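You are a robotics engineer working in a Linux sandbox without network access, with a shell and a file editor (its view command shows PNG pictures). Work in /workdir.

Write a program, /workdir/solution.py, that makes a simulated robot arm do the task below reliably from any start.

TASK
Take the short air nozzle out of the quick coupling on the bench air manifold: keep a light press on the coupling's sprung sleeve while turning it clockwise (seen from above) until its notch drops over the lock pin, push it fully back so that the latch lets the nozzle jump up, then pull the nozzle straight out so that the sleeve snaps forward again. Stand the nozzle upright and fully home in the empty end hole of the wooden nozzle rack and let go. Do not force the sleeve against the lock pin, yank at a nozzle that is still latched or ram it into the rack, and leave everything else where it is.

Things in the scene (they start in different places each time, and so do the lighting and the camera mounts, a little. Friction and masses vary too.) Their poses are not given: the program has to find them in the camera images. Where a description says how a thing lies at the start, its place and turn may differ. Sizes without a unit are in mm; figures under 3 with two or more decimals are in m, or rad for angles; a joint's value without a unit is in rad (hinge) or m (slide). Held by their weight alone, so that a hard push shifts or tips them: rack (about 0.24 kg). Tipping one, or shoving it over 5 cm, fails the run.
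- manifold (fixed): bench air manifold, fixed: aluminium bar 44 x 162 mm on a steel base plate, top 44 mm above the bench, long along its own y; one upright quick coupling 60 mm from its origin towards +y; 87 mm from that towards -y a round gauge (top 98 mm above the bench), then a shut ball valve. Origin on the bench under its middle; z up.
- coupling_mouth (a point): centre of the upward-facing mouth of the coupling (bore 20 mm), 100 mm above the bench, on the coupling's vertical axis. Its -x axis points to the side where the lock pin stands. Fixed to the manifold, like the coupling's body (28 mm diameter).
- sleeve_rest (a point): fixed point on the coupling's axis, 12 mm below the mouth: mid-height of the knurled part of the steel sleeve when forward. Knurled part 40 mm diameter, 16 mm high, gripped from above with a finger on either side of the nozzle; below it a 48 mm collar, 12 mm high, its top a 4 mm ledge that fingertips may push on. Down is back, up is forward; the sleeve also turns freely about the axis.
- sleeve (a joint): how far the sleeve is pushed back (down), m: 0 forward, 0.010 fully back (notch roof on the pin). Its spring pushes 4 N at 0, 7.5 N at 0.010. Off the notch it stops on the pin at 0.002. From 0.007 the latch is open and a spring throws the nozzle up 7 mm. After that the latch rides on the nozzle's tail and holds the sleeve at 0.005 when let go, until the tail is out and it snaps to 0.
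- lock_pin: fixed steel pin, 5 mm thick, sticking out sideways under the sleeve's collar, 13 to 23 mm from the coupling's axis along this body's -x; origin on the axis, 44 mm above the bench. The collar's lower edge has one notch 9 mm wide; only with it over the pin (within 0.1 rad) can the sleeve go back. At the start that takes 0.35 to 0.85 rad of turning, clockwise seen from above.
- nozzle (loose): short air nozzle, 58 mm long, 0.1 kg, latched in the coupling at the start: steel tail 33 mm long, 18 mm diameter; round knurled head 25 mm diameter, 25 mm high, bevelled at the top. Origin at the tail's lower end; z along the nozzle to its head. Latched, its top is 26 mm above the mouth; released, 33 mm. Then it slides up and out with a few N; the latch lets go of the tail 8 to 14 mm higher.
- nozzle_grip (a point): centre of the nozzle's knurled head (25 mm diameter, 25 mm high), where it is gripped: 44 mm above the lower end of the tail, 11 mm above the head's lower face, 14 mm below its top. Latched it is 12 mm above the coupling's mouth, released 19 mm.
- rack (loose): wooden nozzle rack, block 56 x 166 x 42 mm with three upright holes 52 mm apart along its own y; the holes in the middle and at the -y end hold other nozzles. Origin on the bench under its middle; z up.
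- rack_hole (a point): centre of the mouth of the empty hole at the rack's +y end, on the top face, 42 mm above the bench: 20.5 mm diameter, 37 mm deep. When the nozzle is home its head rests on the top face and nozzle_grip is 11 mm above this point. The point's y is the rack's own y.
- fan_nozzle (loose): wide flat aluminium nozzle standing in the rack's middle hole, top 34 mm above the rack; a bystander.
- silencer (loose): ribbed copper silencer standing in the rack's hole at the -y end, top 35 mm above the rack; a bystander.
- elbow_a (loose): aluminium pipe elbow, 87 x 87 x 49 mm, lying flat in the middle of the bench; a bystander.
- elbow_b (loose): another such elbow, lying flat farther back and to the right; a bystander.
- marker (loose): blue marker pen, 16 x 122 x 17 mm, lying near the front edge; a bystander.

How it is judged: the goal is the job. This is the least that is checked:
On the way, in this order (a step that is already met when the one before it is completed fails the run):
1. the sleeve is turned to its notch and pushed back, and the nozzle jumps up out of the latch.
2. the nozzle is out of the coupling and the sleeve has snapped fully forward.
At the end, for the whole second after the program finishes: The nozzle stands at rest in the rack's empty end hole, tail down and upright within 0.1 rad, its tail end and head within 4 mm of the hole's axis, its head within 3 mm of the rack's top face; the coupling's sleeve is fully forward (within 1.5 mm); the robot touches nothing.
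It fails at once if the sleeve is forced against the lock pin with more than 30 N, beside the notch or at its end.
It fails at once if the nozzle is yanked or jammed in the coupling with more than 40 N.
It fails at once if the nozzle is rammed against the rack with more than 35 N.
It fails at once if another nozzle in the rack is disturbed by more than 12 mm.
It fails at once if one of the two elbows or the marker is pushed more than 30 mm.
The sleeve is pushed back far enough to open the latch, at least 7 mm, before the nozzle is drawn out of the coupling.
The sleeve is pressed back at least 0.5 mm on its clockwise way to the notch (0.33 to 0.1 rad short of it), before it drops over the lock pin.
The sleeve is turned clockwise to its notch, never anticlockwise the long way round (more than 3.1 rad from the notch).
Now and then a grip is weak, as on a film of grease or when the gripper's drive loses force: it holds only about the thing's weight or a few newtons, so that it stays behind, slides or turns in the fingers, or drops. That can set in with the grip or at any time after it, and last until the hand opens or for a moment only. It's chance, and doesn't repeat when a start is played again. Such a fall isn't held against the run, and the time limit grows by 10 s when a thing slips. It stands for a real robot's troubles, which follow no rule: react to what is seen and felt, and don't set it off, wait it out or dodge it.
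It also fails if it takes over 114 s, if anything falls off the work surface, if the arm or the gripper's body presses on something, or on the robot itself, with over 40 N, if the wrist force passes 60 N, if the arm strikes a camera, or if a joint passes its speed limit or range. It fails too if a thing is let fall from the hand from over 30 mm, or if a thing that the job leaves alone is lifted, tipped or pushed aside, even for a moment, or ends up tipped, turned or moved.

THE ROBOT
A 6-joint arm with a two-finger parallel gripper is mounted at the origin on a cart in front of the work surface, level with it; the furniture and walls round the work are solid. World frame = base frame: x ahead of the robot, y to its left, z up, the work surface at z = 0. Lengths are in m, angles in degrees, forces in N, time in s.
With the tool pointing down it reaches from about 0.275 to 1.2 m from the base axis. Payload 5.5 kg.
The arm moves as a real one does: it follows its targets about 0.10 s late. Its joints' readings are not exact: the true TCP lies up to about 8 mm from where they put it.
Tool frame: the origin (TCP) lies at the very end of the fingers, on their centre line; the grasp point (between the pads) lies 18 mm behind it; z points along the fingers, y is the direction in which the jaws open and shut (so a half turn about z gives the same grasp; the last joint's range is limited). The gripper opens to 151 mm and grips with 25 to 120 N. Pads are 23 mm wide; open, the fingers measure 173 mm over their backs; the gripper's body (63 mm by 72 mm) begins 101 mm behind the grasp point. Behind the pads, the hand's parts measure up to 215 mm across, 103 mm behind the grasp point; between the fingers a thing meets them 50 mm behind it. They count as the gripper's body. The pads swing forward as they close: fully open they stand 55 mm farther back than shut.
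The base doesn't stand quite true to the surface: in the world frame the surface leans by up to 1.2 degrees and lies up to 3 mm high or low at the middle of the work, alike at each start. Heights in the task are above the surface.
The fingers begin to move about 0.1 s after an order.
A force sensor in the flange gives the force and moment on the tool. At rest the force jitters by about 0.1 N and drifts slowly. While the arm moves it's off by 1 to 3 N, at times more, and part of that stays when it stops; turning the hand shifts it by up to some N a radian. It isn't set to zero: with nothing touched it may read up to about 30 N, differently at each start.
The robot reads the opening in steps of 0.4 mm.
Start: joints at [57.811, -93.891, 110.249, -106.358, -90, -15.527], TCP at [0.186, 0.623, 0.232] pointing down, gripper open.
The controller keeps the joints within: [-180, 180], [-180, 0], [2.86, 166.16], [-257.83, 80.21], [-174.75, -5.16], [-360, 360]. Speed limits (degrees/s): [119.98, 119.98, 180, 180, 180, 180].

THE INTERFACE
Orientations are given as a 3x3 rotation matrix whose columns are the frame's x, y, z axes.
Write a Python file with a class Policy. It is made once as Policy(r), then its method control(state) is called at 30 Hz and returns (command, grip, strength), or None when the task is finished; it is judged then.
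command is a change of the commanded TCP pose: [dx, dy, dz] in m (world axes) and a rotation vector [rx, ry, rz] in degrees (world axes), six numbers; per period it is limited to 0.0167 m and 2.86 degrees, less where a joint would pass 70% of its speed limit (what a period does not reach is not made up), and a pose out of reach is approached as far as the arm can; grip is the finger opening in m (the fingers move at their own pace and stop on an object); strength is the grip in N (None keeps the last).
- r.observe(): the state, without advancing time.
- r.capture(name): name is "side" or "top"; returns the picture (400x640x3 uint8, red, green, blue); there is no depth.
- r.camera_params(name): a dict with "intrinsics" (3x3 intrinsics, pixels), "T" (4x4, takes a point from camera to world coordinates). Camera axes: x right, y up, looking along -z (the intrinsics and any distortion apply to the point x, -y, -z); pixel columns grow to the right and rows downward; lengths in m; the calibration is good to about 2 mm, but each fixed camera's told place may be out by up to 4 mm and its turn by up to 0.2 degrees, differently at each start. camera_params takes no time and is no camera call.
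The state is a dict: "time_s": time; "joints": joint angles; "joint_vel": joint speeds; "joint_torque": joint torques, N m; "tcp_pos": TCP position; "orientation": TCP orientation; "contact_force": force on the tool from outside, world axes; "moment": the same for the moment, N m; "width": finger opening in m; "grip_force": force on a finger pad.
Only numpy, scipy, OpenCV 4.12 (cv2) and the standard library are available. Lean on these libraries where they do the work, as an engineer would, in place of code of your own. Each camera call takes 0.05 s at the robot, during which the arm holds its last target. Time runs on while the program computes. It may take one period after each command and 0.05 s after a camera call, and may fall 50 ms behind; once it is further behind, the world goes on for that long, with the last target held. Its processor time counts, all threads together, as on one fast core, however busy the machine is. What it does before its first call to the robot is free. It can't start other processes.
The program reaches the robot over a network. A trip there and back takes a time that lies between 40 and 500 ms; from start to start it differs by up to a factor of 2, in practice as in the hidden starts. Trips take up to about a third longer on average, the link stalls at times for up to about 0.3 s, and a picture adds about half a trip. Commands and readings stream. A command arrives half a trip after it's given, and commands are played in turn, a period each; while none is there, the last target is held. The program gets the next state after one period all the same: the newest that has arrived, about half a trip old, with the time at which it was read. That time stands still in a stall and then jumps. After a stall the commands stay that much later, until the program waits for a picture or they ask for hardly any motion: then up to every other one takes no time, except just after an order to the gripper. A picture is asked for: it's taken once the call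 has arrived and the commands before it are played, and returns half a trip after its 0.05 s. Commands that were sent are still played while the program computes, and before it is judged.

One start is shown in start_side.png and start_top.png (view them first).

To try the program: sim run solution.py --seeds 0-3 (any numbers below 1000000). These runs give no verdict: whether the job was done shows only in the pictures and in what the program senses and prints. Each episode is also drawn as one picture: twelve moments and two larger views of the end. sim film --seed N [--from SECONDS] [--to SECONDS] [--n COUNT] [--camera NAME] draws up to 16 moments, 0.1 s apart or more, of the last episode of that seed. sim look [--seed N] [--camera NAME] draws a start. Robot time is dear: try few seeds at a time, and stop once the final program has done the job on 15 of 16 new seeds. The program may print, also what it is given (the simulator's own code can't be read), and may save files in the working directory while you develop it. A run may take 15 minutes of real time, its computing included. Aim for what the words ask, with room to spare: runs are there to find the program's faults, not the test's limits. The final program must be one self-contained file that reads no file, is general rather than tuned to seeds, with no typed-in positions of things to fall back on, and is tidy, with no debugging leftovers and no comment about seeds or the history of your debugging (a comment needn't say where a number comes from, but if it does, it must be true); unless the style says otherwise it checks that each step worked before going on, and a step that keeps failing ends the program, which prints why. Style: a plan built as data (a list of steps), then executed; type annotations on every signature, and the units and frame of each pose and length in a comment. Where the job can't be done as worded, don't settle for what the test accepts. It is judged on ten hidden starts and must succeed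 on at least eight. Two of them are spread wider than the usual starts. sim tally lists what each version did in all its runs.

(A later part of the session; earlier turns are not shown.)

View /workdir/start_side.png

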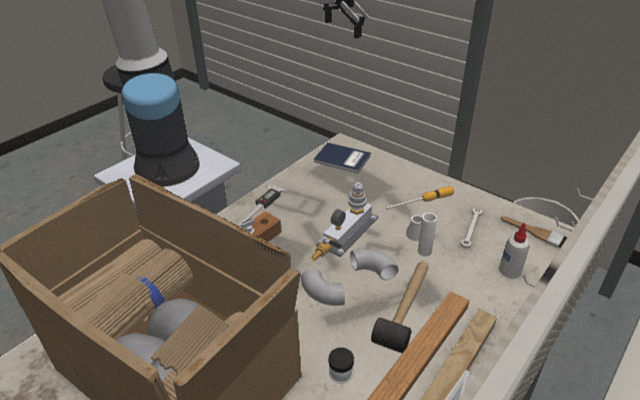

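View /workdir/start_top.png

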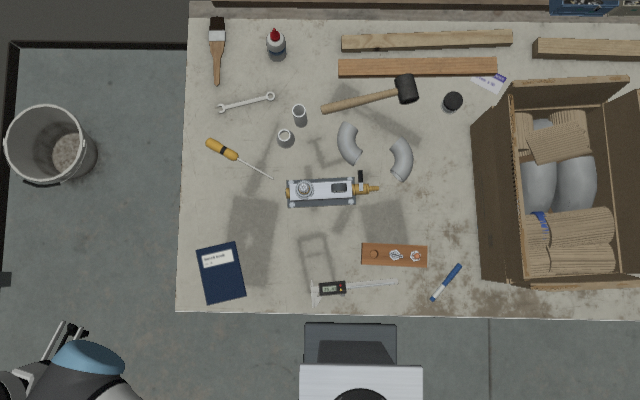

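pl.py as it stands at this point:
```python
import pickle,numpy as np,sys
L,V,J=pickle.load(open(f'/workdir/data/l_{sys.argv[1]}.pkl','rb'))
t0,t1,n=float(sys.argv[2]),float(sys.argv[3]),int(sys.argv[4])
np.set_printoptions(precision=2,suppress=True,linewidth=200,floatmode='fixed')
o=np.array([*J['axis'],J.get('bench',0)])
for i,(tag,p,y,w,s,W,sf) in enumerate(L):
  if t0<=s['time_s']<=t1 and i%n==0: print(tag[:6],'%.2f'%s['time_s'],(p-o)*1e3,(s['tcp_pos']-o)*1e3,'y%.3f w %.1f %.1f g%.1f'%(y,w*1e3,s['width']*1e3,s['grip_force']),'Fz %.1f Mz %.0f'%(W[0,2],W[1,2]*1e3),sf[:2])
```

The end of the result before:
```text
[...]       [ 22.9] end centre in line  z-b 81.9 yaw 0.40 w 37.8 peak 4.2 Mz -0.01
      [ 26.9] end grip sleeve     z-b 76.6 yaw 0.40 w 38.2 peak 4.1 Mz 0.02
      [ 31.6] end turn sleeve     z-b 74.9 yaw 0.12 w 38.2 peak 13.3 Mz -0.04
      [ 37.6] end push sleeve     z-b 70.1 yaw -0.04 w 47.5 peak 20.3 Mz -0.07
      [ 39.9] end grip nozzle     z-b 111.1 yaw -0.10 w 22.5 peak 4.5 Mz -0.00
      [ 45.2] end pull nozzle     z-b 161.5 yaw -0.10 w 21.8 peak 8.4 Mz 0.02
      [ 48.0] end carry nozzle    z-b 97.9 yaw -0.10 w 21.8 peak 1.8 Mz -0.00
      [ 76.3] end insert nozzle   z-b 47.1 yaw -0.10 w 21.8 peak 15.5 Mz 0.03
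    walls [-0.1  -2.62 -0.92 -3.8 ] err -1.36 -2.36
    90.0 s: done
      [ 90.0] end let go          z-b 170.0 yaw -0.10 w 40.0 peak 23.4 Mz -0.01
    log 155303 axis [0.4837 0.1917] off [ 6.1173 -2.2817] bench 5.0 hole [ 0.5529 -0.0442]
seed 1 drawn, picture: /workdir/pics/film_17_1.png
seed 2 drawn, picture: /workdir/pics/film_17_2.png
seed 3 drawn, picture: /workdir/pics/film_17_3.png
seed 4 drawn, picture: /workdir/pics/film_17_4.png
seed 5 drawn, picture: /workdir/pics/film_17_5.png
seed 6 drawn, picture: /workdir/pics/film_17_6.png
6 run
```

```bash
cd /workdir; python3 pl.py 718 28 33.6 3 | cut -c1-150; echo; python3 pl.py 299610 26.5 35.6 4| cut -c1-150;echo; python3 pl.py 155303 29 37.6 5| cut -c1-150
```

```bash
cd /workdir; python3 pl.py 2236 43 49 5 | cut -c1-150; echo;  python3 pl.py 40011 54 61 4| cut -c1-150; python3 pl.py 40011 72.5 75 3| cut -c1-150; python3 - <<'E'
import pickle,numpy as np
for k in (40011,47077,2236):
  L,V,J=pickle.load(open(f'data/l_{k}.pkl','rb'))
  i=np.argmax([l[5][0,2] for l in L]);print(L[i][0],L[i][4]['time_s'],L[i][5][0])
E
```

```text
grip s 28.00 [ 0.00  0.00 76.27] [ 0.21 -0.05 75.76] y0.518 w 34.0 42.8 g1.9 Fz 3.4 Mz 14 [-0.67  0.68]
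grip s 28.10 [ 0.00  0.00 76.27] [ 0.16 -0.04 75.80] y0.518 w 34.0 42.8 g1.4 Fz 2.4 Mz 12 [-0.50  0.43]
grip s 28.19 [ 0.00  0.00 76.27] [ 0.13 -0.04 76.22] y0.518 w 34.0 42.8 g0.7 Fz 1.4 Mz 13 [-0.53  0.21]
turn s 28.29 [ 0.01  0.01 76.23] [ 0.37  0.01 76.51] y0.518 w 34.0 38.2 g26.5 Fz 3.8 Mz 19 [1.12 1.81]
turn s 28.40 [ 0.05  0.06 76.09] [ 0.36  0.03 76.54] y0.518 w 34.0 38.2 g26.3 Fz 2.1 Mz 20 [1.55 1.68]
turn s 28.49 [ 0.09  0.10 75.95] [ 0.36  0.03 76.54] y0.518 w 34.0 38.2 g26.3 Fz 2.1 Mz 11 [1.60 1.70]
turn s 28.60 [ 0.13  0.14 75.81] [ 0.36  0.03 76.54] y0.518 w 34.0 38.2 g26.3 Fz 2.3 Mz 12 [1.59 1.66]
turn s 28.69 [ 0.17  0.18 75.78] [ 0.36  0.03 76.52] y0.518 w 34.0 38.2 g26.3 Fz 2.5 Mz 17 [1.45 1.61]
turn s 28.80 [ 0.20  0.22 75.66] [ 0.38  0.05 76.40] y0.518 w 34.0 38.2 g26.3 Fz 2.8 Mz 1 [1.04 1.35]
turn s 28.89 [ 0.22  0.25 75.52] [ 0.40  0.06 76.28] y0.518 w 34.0 38.2 g26.3 Fz 2.9 Mz 11 [0.72 1.12]
turn s 28.99 [ 0.24  0.28 75.38] [ 0.42  0.08 76.14] y0.518 w 34.0 38.2 g26.4 Fz 3.2 Mz 26 [0.32 0.84]
turn s 29.10 [ 0.24  0.29 75.24] [ 0.44  0.10 76.06] y0.518 w 34.0 38.2 g26.4 Fz 3.3 Mz 15 [-0.05  0.56]
turn s 29.19 [ 0.23  0.30 75.14] [ 0.46  0.12 75.97] y0.518 w 34.0 38.2 g26.5 Fz 3.5 Mz 21 [-0.33  0.31]
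turn s 29.30 [ 0.22  0.31 75.00] [ 0.47  0.13 75.83] y0.518 w 34.0 38.2 g26.5 Fz 4.0 Mz 20 [-0.64  0.06]
turn s 29.40 [ 0.21  0.31 74.86] [ 0.47  0.15 75.69] y0.518 w 34.0 38.2 g26.5 Fz 4.1 Mz 16 [-0.72 -0.10]
turn s 29.49 [ 0.19  0.31 74.72] [ 0.47  0.15 75.55] y0.518 w 34.0 38.2 g26.5 Fz 3.9 Mz 21 [-0.69 -0.21]
turn s 29.60 [ 0.17  0.30 74.58] [ 0.48  0.16 75.44] y0.518 w 34.0 38.2 g26.6 Fz 4.1 Mz 20 [-0.88 -0.27]
turn s 29.68 [ 0.14  0.29 74.44] [ 0.50  0.14 75.37] y0.518 w 34.0 38.2 g26.6 Fz 5.1 Mz 5 [-1.17 -0.18]
turn s 29.80 [ 0.11  0.29 74.30] [ 0.53  0.12 75.27] y0.518 w 34.0 38.2 g26.8 Fz 6.9 Mz 15 [-1.74 -0.01]
turn s 29.90 [ 0.06  0.29 74.17] [ 0.55  0.10 75.19] y0.518 w 34.0 38.2 g26.9 Fz 8.0 Mz 16 [-2.25  0.11]
turn s 29.99 [-0.01  0.30 74.16] [ 0.57  0.07 75.11] y0.518 w 34.0 38.2 g27.0 Fz 9.8 Mz 15 [-2.77  0.26]
turn s 30.10 [-0.08  0.31 74.16] [ 0.60  0.04 75.03] y0.518 w 34.0 38.2 g27.1 Fz 11.1 Mz -11 [-3.32  0.38]
turn s 30.19 [-0.17  0.32 74.17] [ 0.62  0.01 74.98] y0.518 w 34.0 38.2 g27.2 Fz 12.6 Mz -9 [-3.76  0.52]
turn s 30.29 [-0.27  0.33 74.18] [ 0.63 -0.01 74.91] y0.518 w 34.0 38.2 g27.4 Fz 13.4 Mz -14 [-4.13  0.66]
turn s 30.38 [-0.37  0.35 74.20] [ 0.62 -0.02 74.90] y0.518 w 34.0 38.2 g27.4 Fz 13.5 Mz -14 [-3.88  0.68]
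turn s 30.48 [-0.46  0.36 74.21] [ 0.59 -0.01 74.90] y0.518 w 34.0 38.2 g27.3 Fz 13.0 Mz -2 [-3.22  0.62]
turn s 30.60 [-0.53  0.38 74.22] [ 0.55 -0.00 74.93] y0.518 w 34.0 38.2 g27.3 Fz 12.5 Mz 1 [-2.38  0.59]
turn s 30.70 [-0.58  0.39 74.23] [ 0.50  0.01 74.96] y0.518 w 34.0 38.2 g27.3 Fz 11.7 Mz 2 [-1.53  0.55]
turn s 30.80 [-0.60  0.41 74.23] [ 0.46  0.02 74.99] y0.518 w 34.0 38.2 g27.2 Fz 10.9 Mz -14 [-0.67  0.51]
turn s 30.89 [-0.61  0.42 74.24] [ 0.42  0.03 75.02] y0.518 w 34.0 38.2 g27.1 Fz 10.6 Mz -2 [0.03 0.47]
turn s 31.00 [-0.60  0.43 74.24] [ 0.38  0.04 75.05] y0.518 w 34.0 38.2 g27.1 Fz 9.8 Mz -6 [0.71 0.39]
turn s 31.09 [-0.58  0.44 74.24] [ 0.37  0.05 75.07] y0.518 w 34.0 38.2 g27.1 Fz 9.5 Mz -12 [1.10 0.36]
turn s 31.19 [-0.55  0.45 74.23] [ 0.34  0.06 75.08] y0.518 w 34.0 38.2 g27.0 Fz 9.2 Mz -5 [1.37 0.25]
turn s 31.30 [-0.51  0.45 74.23] [ 0.34  0.07 75.08] y0.518 w 34.0 38.2 g27.0 Fz 9.3 Mz 10 [1.48 0.22]
turn s 31.40 [-0.47  0.45 74.23] [ 0.35  0.05 75.09] y0.510 w 34.0 38.2 g26.9 Fz 8.9 Mz 83 [ 1.55 -0.53]
turn s 31.49 [-0.46  0.45 74.22] [ 0.36  0.05 75.10] y0.496 w 34.0 38.2 g26.9 Fz 8.6 Mz 95 [ 1.43 -0.53]
push s 31.60 [-0.45  0.44 74.17] [ 0.38  0.07 75.09] y0.478 w 34.0 38.2 g26.9 Fz 9.4 Mz 96 [ 1.13 -0.38]
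push s 31.70 [-0.43  0.44 74.00] [ 0.40  0.07 75.08] y0.461 w 34.0 38.2 g26.9 Fz 9.2 Mz 81 [ 0.91 -0.12]
push s 31.78 [-0.41  0.43 73.84] [ 0.42  0.07 75.07] y0.446 w 34.0 38.2 g26.9 Fz 9.2 Mz 88 [ 0.68 -0.23]
push s 31.90 [-0.39  0.42 73.67] [ 0.44  0.07 75.06] y0.391 w 34.0 38.2 g27.0 Fz 8.2 Mz 85 [ 0.79 -0.17]
push s 31.99 [-0.37  0.42 73.60] [ 0.44  0.08 75.03] y0.348 w 34.0 38.2 g27.0 Fz 9.6 Mz 83 [0.72 0.05]
push s 32.10 [-0.36  0.42 73.44] [ 0.49  0.05 74.94] y0.341 w 34.0 38.2 g27.3 Fz 11.8 Mz 66 [-0.55  0.23]
push s 32.18 [-0.39  0.43 73.27] [ 0.53  0.03 74.86] y0.343 w 34.0 38.2 g27.5 Fz 13.4 Mz 32 [-1.50  0.51]
push s 32.29 [-0.42  0.45 73.31] [ 0.57  0.02 74.75] y0.347 w 34.0 38.2 g27.8 Fz 15.7 Mz -7 [-2.73  1.14]
push s 32.39 [-0.42  0.45 74.59] [ 0.60  0.02 74.69] y0.350 w 34.0 38.2 g27.9 Fz 16.8 Mz -34 [-3.45  1.49]
grip s 32.49 [-0.42  0.45 74.75] [ 0.63  0.02 74.60] y0.353 w 43.0 38.2 g28.2 Fz 19.1 Mz -56 [-4.49  1.94]
grip s 32.59 [-0.42  0.45 74.75] [ 0.66  0.02 74.51] y0.355 w 43.0 38.2 g28.4 Fz 21.0 Mz -79 [-5.32  2.29]
grip s 32.70 [-0.42  0.45 74.75] [ 0.65  0.02 74.52] y0.356 w 43.0 38.2 g28.1 Fz 18.7 Mz -65 [-4.11  1.88]
grip s 32.80 [-0.42  0.45 74.75] [ 0.39  0.17 75.02] y0.356 w 43.0 38.2 g26.8 Fz 6.6 Mz -26 [0.99 0.56]
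grip s 32.90 [-0.42  0.45 74.75] [ 0.26  0.23 75.25] y0.356 w 43.0 41.1 g0.2 Fz 0.8 Mz -3 [-0.41 -0.33]
grip s 32.99 [-0.21  0.22 77.60] [-0.23  0.31 74.93] y0.356 w 43.0 42.8 g0.9 Fz 1.9 Mz -23 [ 0.15 -0.83]
grip s 33.10 [ 0.00  0.00 80.46] [-0.23  0.30 74.93] y0.356 w 43.0 42.8 g0.9 Fz 2.1 Mz -20 [ 0.15 -0.76]
grip s 33.20 [ 0.00  0.00 80.46] [-0.23  0.31 74.93] y0.356 w 43.0 42.8 g0.9 Fz 1.9 Mz -13 [ 0.14 -0.78]
grip s 33.30 [ 0.00  0.00 80.46] [-0.24  0.30 74.98] y0.357 w 43.0 42.8 g0.7 Fz 1.4 Mz -23 [ 0.21 -0.88]
grip s 33.40 [ 0.00  0.00 80.46] [-0.40  0.30 76.58] y0.411 w 43.0 42.8 g0.0 Fz -0.6 Mz -10 [-0.06  0.03]
grip s 33.48 [ 0.00  0.00 80.46] [-0.07  0.08 79.25] y0.484 w 43.0 42.8 g0.0 Fz 0.2 Mz 15 [ 0.01 -0.04]
grip s 33.59 [ 0.00  0.00 80.46] [ 0.11 -0.04 80.43] y0.513 w 43.0 42.8 g0.0 Fz -0.5 Mz 9 [ 0.00 -0.03]

turn s 26.55 [ 0.07  0.36 74.32] [ 0.70  0.07 75.09] y0.340 w 34.0 38.2 g27.0 Fz 10.8 Mz 18 [-3.30  0.83]
turn s 26.68 [-0.04  0.39 74.33] [ 0.71  0.04 75.02] y0.340 w 34.0 38.2 g27.2 Fz 12.1 Mz 24 [-3.59  0.96]
turn s 26.81 [-0.16  0.42 74.34] [ 0.68  0.03 75.02] y0.340 w 34.0 38.2 g27.1 Fz 11.8 Mz 14 [-3.04  0.74]
turn s 26.93 [-0.24  0.44 74.35] [ 0.64  0.03 75.04] y0.340 w 34.0 38.2 g27.1 Fz 11.3 Mz 18 [-2.25  0.50]
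turn s 27.07 [-0.30  0.45 74.35] [ 0.59  0.05 75.08] y0.340 w 34.0 38.2 g27.1 Fz 10.2 Mz 23 [-1.24  0.25]
turn s 27.22 [-0.33  0.46 74.35] [ 0.55  0.07 75.11] y0.340 w 34.0 38.2 g27.0 Fz 9.6 Mz 24 [-0.41  0.13]
turn s 27.35 [-0.33  0.46 74.35] [ 0.52  0.07 75.14] y0.340 w 34.0 38.2 g27.0 Fz 9.2 Mz 18 [0.14 0.05]
turn s 27.48 [-0.32  0.46 74.34] [ 0.50  0.08 75.15] y0.340 w 34.0 38.2 g27.0 Fz 8.8 Mz 12 [0.43 0.03]
turn s 27.61 [-0.31  0.46 74.33] [ 0.50  0.08 75.15] y0.340 w 34.0 38.2 g27.0 Fz 8.7 Mz 21 [0.53 0.04]
turn s 27.74 [-0.29  0.46 74.33] [ 0.50  0.05 75.15] y0.331 w 34.0 38.2 g26.8 Fz 8.7 Mz 109 [ 0.49 -0.76]
turn s 27.88 [-0.27  0.43 74.32] [ 0.50  0.03 75.15] y0.308 w 34.0 38.2 g26.8 Fz 8.4 Mz 107 [ 0.32 -0.72]
turn s 28.01 [-0.27  0.41 74.32] [ 0.51  0.03 75.14] y0.287 w 34.0 38.2 g26.8 Fz 9.8 Mz 120 [ 0.09 -0.52]
turn s 28.14 [-0.27  0.39 74.32] [ 0.52  0.01 75.15] y0.264 w 34.0 38.2 g26.9 Fz 9.6 Mz 127 [-0.19 -0.48]
turn s 28.28 [-0.28  0.38 74.31] [ 0.52 -0.01 75.13] y0.240 w 34.0 38.2 g26.8 Fz 9.3 Mz 128 [-0.36 -0.40]
turn s 28.41 [-0.29  0.37 74.31] [ 0.51 -0.02 75.13] y0.219 w 34.0 38.2 g26.8 Fz 10.6 Mz 112 [-0.40 -0.18]
turn s 28.54 [-0.31  0.37 74.32] [ 0.51 -0.02 75.13] y0.196 w 34.0 38.2 g26.9 Fz 10.6 Mz 122 [-0.41  0.02]
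turn s 28.68 [-0.32  0.37 74.32] [ 0.50 -0.02 75.12] y0.172 w 34.0 38.2 g26.9 Fz 10.4 Mz 114 [-0.40  0.01]
turn s 28.82 [-0.33  0.37 74.32] [ 0.48 -0.02 75.12] y0.150 w 34.0 38.2 g26.9 Fz 10.3 Mz 150 [-0.27 -0.03]
turn s 28.94 [-0.34  0.37 74.32] [ 0.48 -0.02 75.12] y0.128 w 34.0 38.2 g26.9 Fz 9.6 Mz 144 [-0.12  0.15]
turn s 29.07 [-0.34  0.38 74.32] [ 0.46 -0.02 75.12] y0.106 w 34.0 38.2 g26.9 Fz 9.7 Mz 164 [-0.02  0.05]
turn s 29.22 [-0.34  0.38 74.32] [ 0.45 -0.01 75.12] y0.082 w 34.0 38.2 g27.0 Fz 10.2 Mz 149 [-0.02  0.24]
turn s 29.34 [-0.34  0.39 74.32] [ 0.44 -0.00 75.11] y0.060 w 34.0 38.2 g26.9 Fz 10.1 Mz 147 [-0.02  0.38]
turn s 29.48 [-0.34  0.40 74.32] [ 0.43  0.02 75.09] y0.038 w 34.0 38.2 g26.9 Fz 9.5 Mz 144 [0.24 0.20]
turn s 29.62 [-0.32  0.41 74.31] [ 0.40  0.06 75.05] y0.014 w 34.0 38.2 g26.9 Fz 8.6 Mz 119 [0.68 0.37]
turn s 29.74 [-0.29  0.42 74.30] [ 0.38  0.10 75.00] y-0.008 w 34.0 38.2 g26.8 Fz 7.5 Mz 100 [1.13 0.40]
turn s 29.88 [-0.27  0.43 74.29] [ 0.36  0.15 74.94] y-0.030 w 34.0 38.2 g26.7 Fz 6.1 Mz 87 [1.82 0.33]
push s 30.02 [-0.23  0.43 74.18] [ 0.34  0.19 74.88] y-0.054 w 34.0 38.2 g26.6 Fz 5.4 Mz 107 [2.26 0.24]
push s 30.13 [-0.16  0.44 73.96] [ 0.33  0.23 74.82] y-0.083 w 34.0 38.2 g26.5 Fz 4.3 Mz 104 [2.50 0.30]
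push s 30.27 [-0.07  0.45 73.74] [ 0.31  0.24 74.76] y-0.171 w 34.0 38.2 g26.4 Fz 4.9 Mz 71 [2.36 0.39]
push s 30.42 [ 0.00  0.46 73.56] [ 0.33  0.26 74.55] y-0.184 w 34.0 38.2 g26.5 Fz 3.8 Mz 90 [2.18 0.31]
push s 30.55 [ 0.07  0.47 73.34] [ 0.36  0.26 74.30] y-0.179 w 34.0 38.2 g26.5 Fz 4.4 Mz 53 [1.71 0.18]
push s 30.68 [ 0.12  0.47 73.12] [ 0.39  0.27 74.08] y-0.175 w 34.0 38.2 g26.5 Fz 4.2 Mz 54 [1.31 0.00]
push s 30.81 [ 0.16  0.47 72.89] [ 0.41  0.28 73.85] y-0.172 w 34.0 38.2 g26.5 Fz 4.2 Mz 56 [ 1.09 -0.14]
push s 30.93 [ 0.19  0.46 72.67] [ 0.44  0.28 73.63] y-0.170 w 34.0 38.2 g26.5 Fz 3.7 Mz 62 [ 0.78 -0.18]
push s 31.08 [ 0.21  0.46 72.45] [ 0.46  0.29 73.37] y-0.167 w 34.0 38.2 g26.5 Fz 3.7 Mz 60 [ 0.48 -0.20]
push s 31.21 [ 0.23  0.45 72.23] [ 0.47  0.29 73.14] y-0.165 w 34.0 38.2 g26.5 Fz 4.2 Mz 54 [ 0.33 -0.22]
push s 31.35 [ 0.23  0.44 72.00] [ 0.48  0.29 72.89] y-0.162 w 34.0 38.2 g26.5 Fz 4.6 Mz 70 [ 0.17 -0.26]
push s 31.48 [ 0.24  0.43 71.78] [ 0.49  0.29 72.68] y-0.160 w 34.0 38.2 g26.5 Fz 3.8 Mz 76 [ 0.21 -0.27]
push s 31.61 [ 0.25  0.43 71.56] [ 0.49  0.28 72.44] y-0.158 w 34.0 38.2 g26.5 Fz 4.0 Mz 63 [ 0.18 -0.26]
push s 31.74 [ 0.25  0.42 71.34] [ 0.50  0.28 72.22] y-0.156 w 34.0 38.2 g26.5 Fz 3.9 Mz 64 [ 0.27 -0.28]
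push s 31.88 [ 0.27  0.41 71.05] [ 0.50  0.27 71.98] y-0.153 w 34.0 38.2 g26.4 Fz 3.2 Mz 65 [ 0.55 -0.35]
push s 32.01 [ 0.28  0.40 70.68] [ 0.50  0.27 71.75] y-0.150 w 34.0 38.2 g26.4 Fz 3.8 Mz 61 [ 0.53 -0.31]
push s 32.14 [ 0.30  0.39 70.31] [ 0.52  0.26 71.54] y-0.148 w 34.0 38.2 g26.5 Fz 4.2 Mz 67 [ 0.14 -0.20]
push s 32.27 [ 0.29  0.38 69.94] [ 0.53  0.24 71.25] y-0.145 w 34.0 38.2 g26.6 Fz 5.2 Mz 50 [-0.32  0.05]
push s 32.40 [ 0.27  0.39 69.57] [ 0.56  0.23 70.92] y-0.143 w 34.0 38.2 g26.8 Fz 5.9 Mz 56 [-0.84  0.24]
push s 32.55 [ 0.24  0.40 69.20] [ 0.58  0.22 70.53] y-0.139 w 34.0 38.2 g26.9 Fz 6.9 Mz 47 [-1.17  0.38]
push s 32.67 [ 0.20  0.41 68.83] [ 0.58  0.22 70.20] y-0.137 w 34.0 38.2 g26.9 Fz 7.4 Mz 47 [-1.19  0.44]
push s 32.82 [ 0.16  0.43 68.46] [ 0.58  0.22 69.83] y-0.135 w 34.0 38.2 g27.0 Fz 6.7 Mz 38 [-1.08  0.47]
push s 32.95 [ 0.13  0.44 68.09] [ 0.58  0.22 69.48] y-0.133 w 34.0 38.2 g27.0 Fz 6.9 Mz 45 [-0.91  0.50]
push s 33.08 [ 0.10  0.46 67.72] [ 0.57  0.22 69.14] y-0.132 w 34.0 38.2 g27.1 Fz 7.4 Mz 34 [-0.81  0.48]
push s 33.21 [ 0.07  0.48 67.35] [ 0.57  0.22 68.82] y-0.131 w 34.0 38.2 g27.1 Fz 7.7 Mz 44 [-0.64  0.43]
push s 33.34 [ 0.06  0.49 67.22] [ 0.57  0.23 68.47] y-0.129 w 34.0 38.2 g27.1 Fz 7.3 Mz 25 [-0.55  0.46]
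push s 33.48 [ 0.04  0.51 67.03] [ 0.57  0.23 68.10] y-0.129 w 34.0 38.2 g27.2 Fz 8.0 Mz 40 [-0.42  0.42]
push s 33.60 [ 0.02  0.52 66.85] [ 0.56  0.24 67.84] y-0.128 w 34.0 38.2 g27.2 Fz 7.8 Mz 25 [-0.37  0.42]
push s 33.74 [ 0.01  0.53 66.66] [ 0.57  0.25 67.71] y-0.127 w 34.0 38.2 g27.2 Fz 7.8 Mz 39 [-0.40  0.36]
push s 33.87 [-0.00  0.54 66.48] [ 0.57  0.25 67.56] y-0.126 w 34.0 38.2 g27.2 Fz 8.1 Mz 42 [-0.29  0.37]
push s 34.02 [-0.01  0.56 66.29] [ 0.56  0.26 67.36] y-0.126 w 34.0 38.2 g27.2 Fz 8.8 Mz 22 [-0.25  0.38]
push s 34.14 [-0.02  0.57 66.11] [ 0.56  0.27 67.20] y-0.125 w 34.0 38.2 g27.3 Fz 8.7 Mz 20 [-0.23  0.45]
push s 34.27 [-0.03  0.59 65.92] [ 0.57  0.28 67.02] y-0.124 w 34.0 38.2 g27.3 Fz 8.6 Mz 14 [-0.25  0.43]
push s 34.42 [-0.04  0.60 65.74] [ 0.58  0.28 66.85] y-0.124 w 34.0 38.2 g27.4 Fz 9.6 Mz 24 [-0.54  0.59]
push s 34.55 [-0.07  0.63 65.55] [ 0.60  0.28 66.72] y-0.124 w 34.0 38.2 g27.6 Fz 11.5 Mz 21 [-1.32  0.88]
push s 34.67 [-0.12  0.66 65.37] [ 0.63  0.27 66.62] y-0.124 w 34.0 38.2 g27.8 Fz 13.0 Mz 15 [-2.20  1.21]
push s 34.82 [-0.21  0.70 65.18] [ 0.66  0.26 66.51] y-0.124 w 34.0 38.2 g28.1 Fz 15.5 Mz 13 [-3.22  1.50]
push s 34.94 [-0.21  0.70 66.51] [ 0.68  0.26 66.43] y-0.124 w 34.0 38.2 g28.3 Fz 17.2 Mz 29 [-3.87  1.73]
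push s 35.08 [-0.21  0.70 68.95] [ 0.68  0.26 66.34] y-0.124 w 34.0 38.2 g28.5 Fz 19.2 Mz 3 [-4.50  1.92]
push s 35.22 [-0.21  0.70 69.74] [ 0.58  0.31 66.53] y-0.124 w 48.0 38.2 g27.5 Fz 10.8 Mz 26 [-0.83  0.47]
push s 35.35 [-0.21  0.70 69.74] [ 0.38  0.41 68.05] y-0.124 w 48.0 38.2 g26.8 Fz 3.9 Mz 27 [ 2.50 -0.83]
push s 35.48 [-0.21  0.70 69.74] [ 0.36  0.42 69.86] y-0.124 w 48.0 38.2 g26.7 Fz 3.9 Mz 11 [ 2.14 -0.68]

turn s 29.01 [-0.60 -0.09 74.33] [ 0.46 -0.01 74.98] y0.399 w 34.0 38.2 g27.0 Fz 12.0 Mz 1 [-3.00 -0.88]
turn s 29.18 [-0.69 -0.12 74.34] [ 0.39 -0.03 75.03] y0.399 w 34.0 38.2 g27.0 Fz 10.8 Mz 2 [-1.58 -0.50]
turn s 29.33 [-0.73 -0.13 74.34] [ 0.32 -0.04 75.08] y0.399 w 34.0 38.2 g26.8 Fz 9.6 Mz -9 [-0.24 -0.06]
turn s 29.50 [-0.72 -0.13 74.33] [ 0.27 -0.05 75.13] y0.399 w 34.0 38.2 g26.7 Fz 8.8 Mz 3 [0.78 0.29]
turn s 29.66 [-0.67 -0.11 74.32] [ 0.25 -0.06 75.15] y0.399 w 34.0 38.2 g26.7 Fz 8.3 Mz 11 [1.30 0.52]
turn s 29.83 [-0.62 -0.09 74.31] [ 0.24 -0.08 75.15] y0.395 w 34.0 38.2 g26.7 Fz 8.4 Mz 44 [1.31 0.06]
turn s 30.00 [-0.57 -0.10 74.30] [ 0.25 -0.11 75.14] y0.370 w 34.0 38.2 g26.7 Fz 9.5 Mz 96 [ 0.89 -0.19]
turn s 30.18 [-0.55 -0.11 74.30] [ 0.27 -0.10 75.12] y0.341 w 34.0 38.2 g26.8 Fz 9.5 Mz 89 [ 0.29 -0.46]
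turn s 30.33 [-0.55 -0.14 74.30] [ 0.28 -0.10 75.09] y0.314 w 34.0 38.2 g26.8 Fz 9.9 Mz 80 [-0.26 -0.68]
turn s 30.50 [-0.56 -0.16 74.30] [ 0.30 -0.12 75.08] y0.285 w 34.0 38.2 g26.8 Fz 10.4 Mz 91 [-0.50 -0.58]
turn s 30.68 [-0.59 -0.19 74.30] [ 0.30 -0.14 75.07] y0.256 w 34.0 38.2 g26.8 Fz 10.4 Mz 83 [-0.61 -0.49]
turn s 30.84 [-0.61 -0.21 74.30] [ 0.28 -0.14 75.06] y0.227 w 34.0 38.2 g26.8 Fz 9.6 Mz 80 [-0.42 -0.41]
turn s 31.01 [-0.61 -0.21 74.30] [ 0.25 -0.13 75.04] y0.199 w 34.0 38.2 g26.7 Fz 9.0 Mz 38 [0.10 0.16]
turn s 31.18 [-0.60 -0.19 74.29] [ 0.21 -0.12 75.00] y0.177 w 34.0 38.2 g26.7 Fz 7.7 Mz 19 [0.59 0.58]
turn s 31.34 [-0.56 -0.16 74.27] [ 0.17 -0.11 74.96] y0.155 w 34.0 38.2 g26.6 Fz 6.9 Mz 7 [1.22 0.85]
turn s 31.51 [-0.54 -0.15 74.26] [ 0.14 -0.09 74.90] y0.129 w 34.0 38.2 g26.4 Fz 4.9 Mz -28 [1.81 1.04]
push s 31.67 [-0.47 -0.11 74.04] [ 0.12 -0.06 74.84] y0.103 w 34.0 38.2 g26.4 Fz 3.8 Mz -12 [1.97 1.13]
push s 31.83 [-0.39 -0.06 73.77] [ 0.11 -0.03 74.78] y0.051 w 34.0 38.2 g26.3 Fz 3.8 Mz -12 [1.78 1.10]
push s 32.01 [-0.33 -0.02 73.64] [ 0.09 -0.01 74.65] y-0.018 w 34.0 38.2 g26.4 Fz 4.4 Mz -36 [1.45 1.07]
push s 32.17 [-0.27  0.02 73.36] [ 0.12  0.01 74.35] y-0.022 w 34.0 38.2 g26.4 Fz 4.5 Mz -37 [1.13 0.82]
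push s 32.34 [-0.23  0.05 73.08] [ 0.14  0.03 74.13] y-0.022 w 34.0 38.2 g26.3 Fz 4.5 Mz -51 [0.85 0.53]
push s 32.50 [-0.20  0.07 72.86] [ 0.16  0.05 73.89] y-0.023 w 34.0 38.2 g26.3 Fz 4.4 Mz -42 [0.76 0.32]
push s 32.65 [-0.18  0.07 72.58] [ 0.17  0.07 73.63] y-0.025 w 34.0 38.2 g26.4 Fz 4.6 Mz -45 [0.40 0.16]
push s 32.84 [-0.16  0.08 72.30] [ 0.19  0.08 73.31] y-0.027 w 34.0 38.2 g26.4 Fz 5.0 Mz -16 [ 0.27 -0.00]
push s 33.00 [-0.15  0.07 72.03] [ 0.20  0.09 73.07] y-0.028 w 34.0 38.2 g26.4 Fz 4.6 Mz -32 [ 0.14 -0.07]
push s 33.17 [-0.15  0.07 71.77] [ 0.21  0.09 72.79] y-0.030 w 34.0 38.2 g26.4 Fz 4.2 Mz -26 [ 0.12 -0.10]
push s 33.33 [-0.14  0.07 71.50] [ 0.21  0.09 72.50] y-0.030 w 34.0 38.2 g26.3 Fz 4.3 Mz -41 [ 0.18 -0.12]
push s 33.50 [-0.13  0.06 71.22] [ 0.21  0.09 72.22] y-0.030 w 34.0 38.2 g26.3 Fz 4.5 Mz -35 [ 0.36 -0.13]
push s 33.66 [-0.11  0.06 70.75] [ 0.21  0.08 71.96] y-0.030 w 34.0 38.2 g26.2 Fz 3.6 Mz -31 [ 0.75 -0.11]
push s 33.83 [-0.08  0.05 70.29] [ 0.21  0.07 71.67] y-0.031 w 34.0 38.2 g26.2 Fz 4.0 Mz -46 [ 0.61 -0.16]
push s 34.01 [-0.07  0.04 69.83] [ 0.24  0.07 71.30] y-0.032 w 34.0 38.2 g26.4 Fz 5.4 Mz -33 [-0.03 -0.18]
push s 34.17 [-0.08  0.03 69.36] [ 0.27  0.06 70.89] y-0.033 w 34.0 38.2 g26.5 Fz 6.0 Mz -21 [-0.61 -0.27]
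push s 34.34 [-0.11  0.02 68.90] [ 0.30  0.06 70.42] y-0.034 w 34.0 38.2 g26.6 Fz 6.1 Mz -12 [-0.99 -0.26]
push s 34.50 [-0.15  0.01 68.44] [ 0.30  0.05 69.99] y-0.035 w 34.0 38.2 g26.6 Fz 6.5 Mz -24 [-0.98 -0.26]
push s 34.67 [-0.19  0.00 67.98] [ 0.31  0.04 69.53] y-0.035 w 34.0 38.2 g26.6 Fz 6.7 Mz -20 [-0.92 -0.22]
push s 34.83 [-0.23 -0.01 67.51] [ 0.30  0.03 69.11] y-0.035 w 34.0 38.2 g26.7 Fz 6.4 Mz -52 [-0.83 -0.24]
push s 35.01 [-0.26 -0.02 67.31] [ 0.30  0.02 68.65] y-0.035 w 34.0 38.2 g26.7 Fz 6.7 Mz -55 [-0.65 -0.28]
push s 35.17 [-0.28 -0.03 67.15] [ 0.31  0.01 68.24] y-0.035 w 34.0 38.2 g26.7 Fz 6.8 Mz -43 [-0.53 -0.27]
push s 35.34 [-0.30 -0.04 66.92] [ 0.29  0.00 67.85] y-0.036 w 34.0 38.2 g26.8 Fz 6.7 Mz -39 [-0.34 -0.19]
push s 35.50 [-0.32 -0.05 66.69] [ 0.29 -0.00 67.77] y-0.038 w 34.0 38.2 g26.8 Fz 6.6 Mz -34 [-0.30 -0.11]
push s 35.67 [-0.33 -0.05 66.46] [ 0.29 -0.01 67.55] y-0.039 w 34.0 38.2 g26.8 Fz 6.5 Mz -39 [-0.22 -0.06]
push s 35.83 [-0.34 -0.05 66.23] [ 0.29 -0.02 67.35] y-0.039 w 34.0 38.2 g26.8 Fz 7.1 Mz -46 [-0.17 -0.06]
push s 36.00 [-0.34 -0.05 65.99] [ 0.29 -0.02 67.13] y-0.039 w 34.0 38.2 g26.8 Fz 6.8 Mz -39 [-0.14 -0.01]
push s 36.17 [-0.35 -0.05 65.76] [ 0.29 -0.02 66.89] y-0.040 w 34.0 38.2 g26.8 Fz 7.0 Mz -34 [-0.13 -0.00]
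push s 36.33 [-0.37 -0.06 65.53] [ 0.32 -0.03 66.72] y-0.041 w 34.0 38.2 g27.2 Fz 9.0 Mz -29 [-1.13 -0.13]
push s 36.51 [-0.44 -0.07 65.30] [ 0.36 -0.03 66.57] y-0.042 w 34.0 38.2 g27.5 Fz 12.0 Mz -23 [-2.46 -0.35]
push s 36.65 [-0.57 -0.09 65.07] [ 0.40 -0.03 66.46] y-0.042 w 34.0 38.2 g27.7 Fz 14.2 Mz -18 [-3.66 -0.49]
push s 36.84 [-0.61 -0.09 66.22] [ 0.43 -0.03 66.32] y-0.043 w 34.0 38.2 g28.1 Fz 17.3 Mz -27 [-4.96 -0.57]
push s 37.01 [-0.61 -0.09 69.11] [ 0.44 -0.03 66.22] y-0.043 w 34.0 38.2 g28.4 Fz 20.0 Mz -9 [-5.65 -0.61]
push s 37.17 [-0.61 -0.09 69.81] [ 0.37 -0.04 66.34] y-0.043 w 48.0 38.2 g27.6 Fz 14.3 Mz -26 [-2.71 -0.29]
push s 37.33 [-0.61 -0.09 69.81] [ 0.13 -0.04 68.21] y-0.043 w 48.0 38.2 g26.6 Fz 4.9 Mz -41 [1.54 0.27]
push s 37.51 [-0.61 -0.09 69.81] [ 0.12 -0.04 70.22] y-0.043 w 48.0 38.2 g26.5 Fz 5.3 Mz -52 [1.31 0.30]
```

```text
grip n 43.08 [  0.00   0.00 111.02] [ -0.00  -0.00 111.02] y-0.198 w 0.0 32.1 g0.0 Fz 0.0 Mz 4 [-0.02 -0.02]
grip n 43.24 [  0.00   0.00 111.02] [ -0.00   0.00 111.02] y-0.198 w 0.0 32.1 g0.0 Fz -0.1 Mz -3 [-0.01  0.00]
grip n 43.41 [  0.00   0.00 111.02] [ -0.00  -0.00 111.02] y-0.198 w 0.0 32.1 g0.0 Fz -0.2 Mz -1 [-0.01 -0.02]
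pull n 43.58 [ -0.00   0.00 111.24] [  0.06   0.01 111.07] y-0.198 w 0.0 21.8 g40.8 Fz -0.1 Mz -11 [0.70 0.01]
pull n 43.74 [  0.03   0.00 111.61] [  0.05  -0.00 111.03] y-0.198 w 0.0 21.8 g40.8 Fz -0.1 Mz 4 [0.72 0.06]
pull n 43.91 [  0.06   0.00 111.98] [  0.04  -0.01 111.06] y-0.198 w 0.0 21.8 g40.7 Fz -1.7 Mz 8 [1.19 0.07]
pull n 44.07 [  0.12   0.01 112.25] [  0.00  -0.03 111.30] y-0.198 w 0.0 21.8 g40.7 Fz -2.3 Mz 5 [1.21 0.09]
pull n 44.25 [  0.17   0.01 112.62] [ -0.03  -0.04 111.64] y-0.198 w 0.0 21.8 g40.4 Fz -4.6 Mz -4 [1.73 0.22]
pull n 44.42 [  0.25   0.02 112.99] [ -0.11  -0.10 111.76] y-0.198 w 0.0 21.8 g40.5 Fz -6.3 Mz 9 [2.20 0.15]
pull n 44.58 [  0.33   0.03 113.36] [ -0.12  -0.09 112.03] y-0.198 w 0.0 21.8 g40.5 Fz -5.5 Mz 5 [1.71 0.11]
pull n 44.73 [  0.40   0.03 113.62] [ -0.09  -0.09 112.33] y-0.198 w 0.0 21.8 g40.6 Fz -5.2 Mz 1 [1.01 0.13]
pull n 44.91 [  0.46   0.04 113.99] [ -0.10  -0.09 112.63] y-0.198 w 0.0 21.8 g40.7 Fz -5.9 Mz -1 [0.92 0.20]
pull n 45.08 [  0.49   0.05 114.29] [  0.21  -0.05 113.24] y-0.198 w 0.0 22.5 g34.2 Fz -2.5 Mz 8 [ 1.00 -0.28]
pull n 45.25 [  0.51   0.04 114.59] [  0.40   0.01 113.76] y-0.198 w 0.0 24.3 g7.0 Fz -1.1 Mz -0 [ 0.09 -0.09]
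pull n 45.41 [  0.51   0.04 114.96] [  0.43   0.03 114.11] y-0.198 w 0.0 24.3 g6.9 Fz -0.6 Mz -10 [ 0.04 -0.06]
pull n 45.58 [  0.51   0.04 116.13] [  0.46   0.03 114.35] y-0.198 w 0.0 24.3 g6.9 Fz -0.7 Mz -2 [-0.00 -0.01]
pull n 45.75 [  0.51   0.04 117.52] [  0.46   0.02 114.72] y-0.198 w 0.0 24.3 g6.8 Fz -1.0 Mz 7 [-0.00  0.00]
pull n 45.91 [  0.51   0.03 118.40] [  0.46   0.01 115.36] y-0.198 w 0.0 24.3 g6.6 Fz -0.3 Mz 5 [ 0.12 -0.04]
pull n 46.08 [  0.51   0.03 119.68] [  0.45   0.02 116.70] y-0.198 w 0.0 24.3 g6.3 Fz -0.6 Mz -7 [-0.19  0.05]
pull n 46.24 [  0.51   0.04 120.94] [  0.50   0.04 117.87] y-0.198 w 0.0 24.3 g5.9 Fz -0.6 Mz -1 [0.09 0.01]
pull n 46.40 [  0.51   0.03 121.90] [  0.47   0.01 118.83] y-0.198 w 0.0 24.3 g7.0 Fz -0.8 Mz 1 [ 0.11 -0.03]
pull n 46.58 [  0.51   0.03 123.19] [  0.45   0.02 120.25] y-0.198 w 0.0 24.3 g7.0 Fz -0.5 Mz -4 [-0.08  0.01]
pull n 46.75 [  0.51   0.03 124.38] [  0.49   0.02 121.31] y-0.198 w 0.0 23.9 g7.0 Fz -0.7 Mz 1 [0.21 0.01]
pull n 46.91 [  0.52   0.03 125.44] [  0.47   0.02 122.44] y-0.198 w 0.0 23.9 g7.0 Fz -0.4 Mz -1 [ 0.09 -0.00]
pull n 47.08 [  0.52   0.03 126.72] [  0.47   0.02 123.80] y-0.198 w 0.0 23.9 g7.0 Fz -0.7 Mz -10 [-0.06 -0.01]
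pull n 47.24 [  0.53   0.03 127.82] [  0.49   0.02 124.75] y-0.198 w 0.0 23.9 g7.0 Fz -0.9 Mz -3 [ 0.22 -0.10]
pull n 47.41 [  0.53   0.03 129.02] [  0.47   0.02 125.96] y-0.198 w 0.0 23.6 g7.0 Fz -0.7 Mz -13 [-0.03 -0.02]
pull n 47.57 [  0.53   0.03 130.21] [  0.49   0.03 127.14] y-0.198 w 0.0 23.6 g7.0 Fz -0.6 Mz 1 [-0.07  0.00]
pull n 47.73 [  0.52   0.03 131.29] [  0.55   0.03 128.31] y-0.198 w 0.0 19.6 g1.4 Fz 1.1 Mz -18 [-2.61  0.55]
pull n 47.90 [  0.52   0.03 132.58] [  0.49   0.01 129.52] y-0.198 w 0.0 17.1 g7.2 Fz -0.6 Mz -6 [ 0.19 -0.01]
pull n 48.08 [  0.52   0.03 133.51] [  0.85   0.06 131.03] y-0.198 w 0.0 6.8 g8.1 Fz 8.2 Mz 11 [ 6.03 -1.36]
pull n 48.24 [  0.52   0.03 133.51] [  0.56   0.03 132.03] y-0.198 w 0.0 0.0 g0.0 Fz -0.5 Mz -5 [-0.11  0.00]
refind 48.41 [  0.52   0.03 133.51] [  0.52   0.04 133.18] y-0.198 w 40.0 0.0 g0.0 Fz 0.1 Mz -7 [-0.04  0.01]
refind 48.58 [  0.52   0.03 133.51] [  0.52   0.04 133.52] y-0.198 w 40.0 0.0 g0.0 Fz -0.1 Mz -3 [-0.01  0.01]
refind 48.74 [  0.52   0.03 133.51] [  0.51   0.03 133.51] y-0.198 w 40.0 8.9 g0.0 Fz -0.1 Mz 8 [ 0.00 -0.00]
refind 48.90 [  0.52   0.03 133.51] [  0.51   0.03 133.51] y-0.198 w 40.0 34.3 g0.0 Fz 0.0 Mz 12 [0.01 0.03]

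insert 54.05 [-34.45 260.55  83.69] [-34.56 260.54  84.81] y-0.055 w 0.0 21.8 g41.3 Fz 0.3 Mz 1 [-0.01  0.00]
insert 54.19 [-34.45 260.55  83.33] [-34.56 260.54  84.41] y-0.055 w 0.0 21.8 g41.3 Fz -0.2 Mz -0 [0.02 0.04]
insert 54.33 [-34.45 260.55  82.96] [-34.55 260.54  84.06] y-0.055 w 0.0 21.8 g41.3 Fz -0.0 Mz 8 [-0.01  0.00]
insert 54.46 [-34.45 260.55  82.62] [-34.56 260.54  83.70] y-0.055 w 0.0 21.8 g41.3 Fz -0.1 Mz -5 [ 0.01 -0.00]
insert 54.58 [-34.45 260.55  82.26] [-34.56 260.54  83.37] y-0.055 w 0.0 21.8 g41.3 Fz 0.0 Mz -0 [-0.03  0.03]
insert 54.72 [-34.45 260.55  81.93] [-34.56 260.54  83.00] y-0.055 w 0.0 21.8 g41.3 Fz -0.0 Mz -6 [-0.03  0.01]
insert 54.85 [-34.45 260.55  81.59] [-34.56 260.54  82.66] y-0.055 w 0.0 21.8 g41.3 Fz -0.1 Mz -1 [ 0.00 -0.01]
insert 54.99 [-34.45 260.55  81.23] [-34.56 260.54  82.28] y-0.055 w 0.0 21.8 g41.3 Fz -0.1 Mz -21 [ 0.01 -0.04]
insert 55.12 [-34.45 260.55  80.89] [-34.56 260.54  81.98] y-0.055 w 0.0 21.8 g41.3 Fz -0.1 Mz 4 [-0.01  0.01]
insert 55.25 [-34.45 260.55  80.54] [-34.56 260.54  81.62] y-0.055 w 0.0 21.8 g41.3 Fz -0.3 Mz 9 [-0.01 -0.01]
insert 55.38 [-34.45 260.55  80.18] [-34.57 260.54  81.27] y-0.055 w 0.0 21.8 g41.3 Fz 0.1 Mz -3 [-0.02 -0.00]
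insert 55.52 [-34.46 260.55  79.82] [-34.56 260.54  80.90] y-0.055 w 0.0 21.8 g41.3 Fz -0.0 Mz -3 [-0.02 -0.00]
insert 55.65 [-34.46 260.55  79.46] [-34.56 260.54  80.57] y-0.055 w 0.0 21.8 g41.3 Fz -0.1 Mz -1 [-0.01  0.01]
insert 55.78 [-34.46 260.55  79.12] [-34.56 260.54  80.23] y-0.055 w 0.0 21.8 g41.3 Fz 0.1 Mz 2 [-0.00  0.04]
insert 55.91 [-34.46 260.55  78.78] [-34.57 260.54  79.87] y-0.055 w 0.0 21.8 g41.3 Fz -0.1 Mz -8 [-0.01 -0.01]
insert 56.05 [-34.46 260.55  78.39] [-34.56 260.54  79.51] y-0.055 w 0.0 21.8 g41.3 Fz 0.2 Mz -3 [-0.02  0.01]
insert 56.18 [-34.46 260.55  78.06] [-34.56 260.54  79.16] y-0.055 w 0.0 21.8 g41.3 Fz 0.1 Mz 4 [-0.00 -0.01]
insert 56.32 [-34.46 260.55  77.72] [-34.56 260.54  78.82] y-0.055 w 0.0 21.8 g41.3 Fz 0.1 Mz -9 [-0.03 -0.01]
insert 56.45 [-34.46 260.55  77.32] [-34.56 260.54  78.44] y-0.055 w 0.0 21.8 g41.3 Fz 0.3 Mz -9 [0.00 0.01]
insert 56.58 [-34.46 260.55  77.00] [-34.57 260.54  78.08] y-0.055 w 0.0 21.8 g41.3 Fz -0.1 Mz -10 [-0.01  0.01]
insert 56.72 [-34.46 260.55  76.67] [-34.57 260.54  77.75] y-0.055 w 0.0 21.8 g41.3 Fz -0.1 Mz -17 [-0.00 -0.01]
insert 56.86 [-34.46 260.55  76.27] [-34.57 260.55  77.34] y-0.055 w 0.0 21.8 g41.3 Fz 0.1 Mz 1 [0.00 0.01]
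insert 56.98 [-34.46 260.55  75.91] [-34.57 260.54  77.02] y-0.055 w 0.0 21.8 g41.3 Fz 0.1 Mz -3 [-0.02  0.00]
insert 57.12 [-34.46 260.55  75.61] [-34.56 260.55  76.70] y-0.055 w 0.0 21.8 g41.3 Fz -0.2 Mz -8 [ 0.02 -0.02]
insert 57.26 [-34.46 260.55  75.25] [-34.57 260.55  76.30] y-0.055 w 0.0 21.8 g41.3 Fz -0.7 Mz -20 [-0.03  0.01]
insert 57.39 [-34.46 260.55  74.91] [-34.57 260.54  75.91] y-0.055 w 0.0 21.8 g41.3 Fz -0.0 Mz -8 [0.01 0.01]
insert 57.51 [-34.46 260.55  74.52] [-34.57 260.54  75.65] y-0.055 w 0.0 21.8 g41.3 Fz 0.2 Mz -6 [0.01 0.01]
insert 57.64 [-34.46 260.56  74.17] [-34.56 260.55  75.32] y-0.055 w 0.0 21.8 g41.3 Fz 0.4 Mz -4 [-0.01  0.09]
insert 57.78 [-34.46 260.56  73.82] [-34.53 260.57  75.00] y-0.055 w 0.0 21.8 g41.3 Fz 0.9 Mz -15 [-0.06  0.30]
insert 57.92 [-34.46 260.58  73.42] [-34.48 260.60  74.63] y-0.055 w 0.0 21.8 g41.3 Fz 1.9 Mz -4 [-0.13  0.64]
insert 58.05 [-34.47 260.60  73.03] [-34.43 260.63  74.35] y-0.055 w 0.0 21.8 g41.3 Fz 2.3 Mz -7 [-0.21  0.95]
insert 58.18 [-34.48 260.64  72.63] [-34.37 260.68  74.07] y-0.055 w 0.0 21.8 g41.4 Fz 3.4 Mz 1 [-0.29  1.29]
insert 58.33 [-34.49 260.68  72.62] [-34.27 260.73  73.75] y-0.055 w 0.0 21.8 g41.5 Fz 4.3 Mz -5 [-0.39  1.69]
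insert 58.45 [-34.49 260.68  75.25] [-34.17 260.80  73.49] y-0.055 w 0.0 21.8 g41.8 Fz 6.6 Mz -3 [-1.05  2.07]
insert 58.59 [-32.82 260.55  75.25] [-34.06 260.89  73.24] y-0.055 w 0.0 21.8 g42.3 Fz 9.9 Mz -25 [-2.19  2.27]
insert 58.71 [-32.64 260.54  75.25] [-34.04 260.91  72.98] y-0.055 w 0.0 21.8 g42.0 Fz 5.5 Mz -29 [0.09 1.97]
insert 58.86 [-32.64 260.54  75.25] [-34.52 260.74  74.57] y-0.055 w 0.0 21.8 g41.2 Fz -0.3 Mz -19 [-0.08  0.29]
insert 58.99 [-32.64 260.54  75.05] [-33.46 260.58  75.17] y-0.055 w 0.0 21.8 g41.2 Fz -0.6 Mz 13 [0.01 0.01]
insert 59.12 [-32.64 260.54  74.64] [-32.79 260.53  75.17] y-0.055 w 0.0 21.8 g41.2 Fz -0.7 Mz 1 [-0.03 -0.01]
insert 59.26 [-32.64 260.54  74.23] [-32.75 260.53  75.16] y-0.055 w 0.0 21.8 g41.2 Fz -0.4 Mz -4 [-0.02  0.02]
insert 59.38 [-32.65 260.54  73.99] [-32.74 260.53  75.07] y-0.055 w 0.0 21.8 g41.2 Fz -0.2 Mz -3 [-0.03  0.04]
insert 59.52 [-32.65 260.54  73.62] [-32.72 260.55  74.71] y-0.055 w 0.0 21.8 g41.2 Fz 0.0 Mz -11 [-0.06  0.24]
insert 59.66 [-32.65 260.56  73.21] [-32.67 260.58  74.35] y-0.055 w 0.0 21.8 g41.2 Fz 0.7 Mz -14 [-0.12  0.58]
insert 59.79 [-32.66 260.58  72.88] [-32.63 260.61  74.10] y-0.055 w 0.0 21.8 g41.2 Fz 1.5 Mz -2 [-0.23  0.86]
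insert 59.92 [-32.66 260.61  72.55] [-32.57 260.65  73.86] y-0.055 w 0.0 21.8 g41.3 Fz 2.1 Mz -9 [-0.26  1.19]
insert 60.06 [-32.68 260.66  72.15] [-32.50 260.71  73.52] y-0.055 w 0.0 21.8 g41.6 Fz 3.9 Mz -8 [-0.85  1.65]
insert 60.18 [-32.68 260.66  74.71] [-32.42 260.79  73.30] y-0.055 w 0.0 21.8 g41.9 Fz 6.3 Mz -19 [-1.65  1.91]
insert 60.32 [-33.24 261.60  74.98] [-32.40 260.82  72.99] y-0.055 w 0.0 21.8 g41.8 Fz 5.2 Mz -15 [-1.02  1.88]
insert 60.46 [-33.54 262.10  74.98] [-32.47 260.83  72.54] y-0.055 w 0.0 21.8 g41.1 Fz -1.1 Mz 6 [0.72 1.79]
insert 60.58 [-33.54 262.10  74.98] [-32.93 260.78  73.35] y-0.055 w 0.0 21.8 g41.1 Fz -1.9 Mz -2 [-0.03  1.50]
insert 60.73 [-33.54 262.09  74.87] [-33.01 261.20  74.87] y-0.055 w 0.0 21.8 g41.2 Fz -0.2 Mz -9 [-0.01 -0.05]
insert 60.84 [-33.54 262.09  74.47] [-33.58 261.97  74.89] y-0.055 w 0.0 21.8 g41.2 Fz -0.7 Mz 4 [-0.03  0.01]
insert 60.98 [-33.55 262.09  74.06] [-33.65 262.09  74.89] y-0.055 w 0.0 21.8 g41.2 Fz -0.5 Mz 0 [-0.03 -0.02]
insert 72.52 [-33.34 262.09  43.74] [-33.44 262.07  44.90] y-0.055 w 0.0 21.8 g41.2 Fz 0.8 Mz -10 [0.20 0.01]
insert 72.62 [-33.34 262.09  43.45] [-33.43 262.08  44.64] y-0.055 w 0.0 21.8 g41.2 Fz 0.8 Mz -8 [ 0.19 -0.00]
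insert 72.72 [-33.33 262.09  43.22] [-33.43 262.08  44.36] y-0.055 w 0.0 21.8 g41.2 Fz 0.7 Mz -11 [ 0.21 -0.01]
insert 72.83 [-33.33 262.09  42.92] [-33.42 262.08  44.04] y-0.055 w 0.0 21.8 g41.2 Fz 0.9 Mz -11 [0.18 0.04]
insert 72.90 [-33.32 262.09  42.65] [-33.42 262.08  43.82] y-0.055 w 0.0 21.8 g41.2 Fz 0.9 Mz -2 [0.20 0.03]
insert 73.03 [-33.32 262.09  42.34] [-33.39 262.08  43.51] y-0.055 w 0.0 21.8 g41.3 Fz 2.5 Mz -13 [-0.47 -0.09]
insert 73.12 [-33.33 262.09  42.65] [-33.33 262.09  43.38] y-0.055 w 0.0 21.8 g41.9 Fz 7.5 Mz -13 [-2.72 -0.47]
insert 73.22 [-33.33 262.09  43.43] [-33.27 262.10  43.27] y-0.055 w 0.0 21.8 g42.6 Fz 12.5 Mz -17 [-5.45 -0.81]
let go 73.33 [-33.33 262.09  47.13] [-33.21 262.12  43.15] y-0.055 w 0.0 21.8 g43.2 Fz 18.5 Mz -20 [-8.86 -1.31]
let go 73.42 [-33.33 262.09  53.67] [-33.13 262.14  43.06] y-0.055 w 0.0 21.8 g43.9 Fz 24.8 Mz -24 [-11.92  -1.71]
let go 73.52 [-33.33 262.09  55.43] [-33.15 262.14  43.14] y-0.055 w 0.0 21.8 g43.6 Fz 18.3 Mz -14 [-9.47 -1.44]
let go 73.62 [-33.33 262.09  55.43] [-33.35 262.10  43.44] y-0.055 w 0.0 21.8 g41.8 Fz 3.0 Mz -15 [-1.67 -0.41]
let go 73.72 [-33.33 262.09  55.43] [-33.57 262.05  45.38] y-0.055 w 0.0 21.8 g41.3 Fz -2.4 Mz -13 [ 1.09 -0.10]
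let go 73.82 [-33.33 262.09  55.43] [-33.51 262.06  50.95] y-0.055 w 0.0 21.8 g41.3 Fz -0.4 Mz 3 [-0.06 -0.03]
let go 73.92 [-33.33 262.09  55.43] [-33.22 262.11  54.79] y-0.055 w 0.0 21.8 g41.3 Fz 0.2 Mz -6 [-0.03 -0.00]
let go 74.03 [-33.33 262.09  55.43] [-33.30 262.10  55.39] y-0.055 w 0.0 21.8 g41.3 Fz 0.0 Mz -9 [-0.02  0.01]
let go 74.12 [-33.33 262.09  55.43] [-33.42 262.08  55.36] y-0.055 w 0.0 21.8 g41.3 Fz -0.5 Mz -17 [-0.03 -0.02]
let go 74.20 [-33.33 262.09  55.43] [-33.44 262.08  55.35] y-0.055 w 0.0 21.8 g41.3 Fz -0.6 Mz -14 [ 0.01 -0.03]
let go 74.33 [-33.21 262.09  55.43] [-33.44 262.08  55.34] y-0.055 w 0.0 21.8 g41.3 Fz 0.2 Mz 2 [0.02 0.00]
let go 74.42 [-33.09 262.09  55.43] [-33.44 262.08  55.34] y-0.055 w 0.0 21.8 g41.3 Fz 0.2 Mz 0 [-0.02 -0.02]
let go 74.51 [-32.97 262.09  55.43] [-33.45 262.08  55.34] y-0.055 w 0.0 21.8 g41.3 Fz 0.1 Mz -1 [0.01 0.02]
let go 74.62 [-32.85 262.09  55.43] [-33.44 262.08  55.34] y-0.055 w 0.0 21.8 g41.3 Fz 0.0 Mz 2 [0.00 0.01]
let go 74.72 [-32.73 262.09  55.43] [-33.37 262.07  55.34] y-0.055 w 0.0 21.8 g41.3 Fz 0.5 Mz 1 [ 0.01 -0.00]
let go 74.83 [-32.61 262.09  55.43] [-33.24 262.07  55.34] y-0.055 w 0.0 21.8 g41.3 Fz 0.1 Mz 3 [0.00 0.00]
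let go 74.92 [-32.49 262.09  55.43] [-33.13 262.07  55.34] y-0.055 w 0.0 21.8 g41.3 Fz 0.3 Mz 3 [-0.00  0.01]
let go 73.45 [-12.03078907  -1.69488375  25.17176866]
let go 66.8333 [-10.52748358   3.57577825  21.73321855]
let go 97.3417 [-13.38498557   1.99704421  28.15866935]
```

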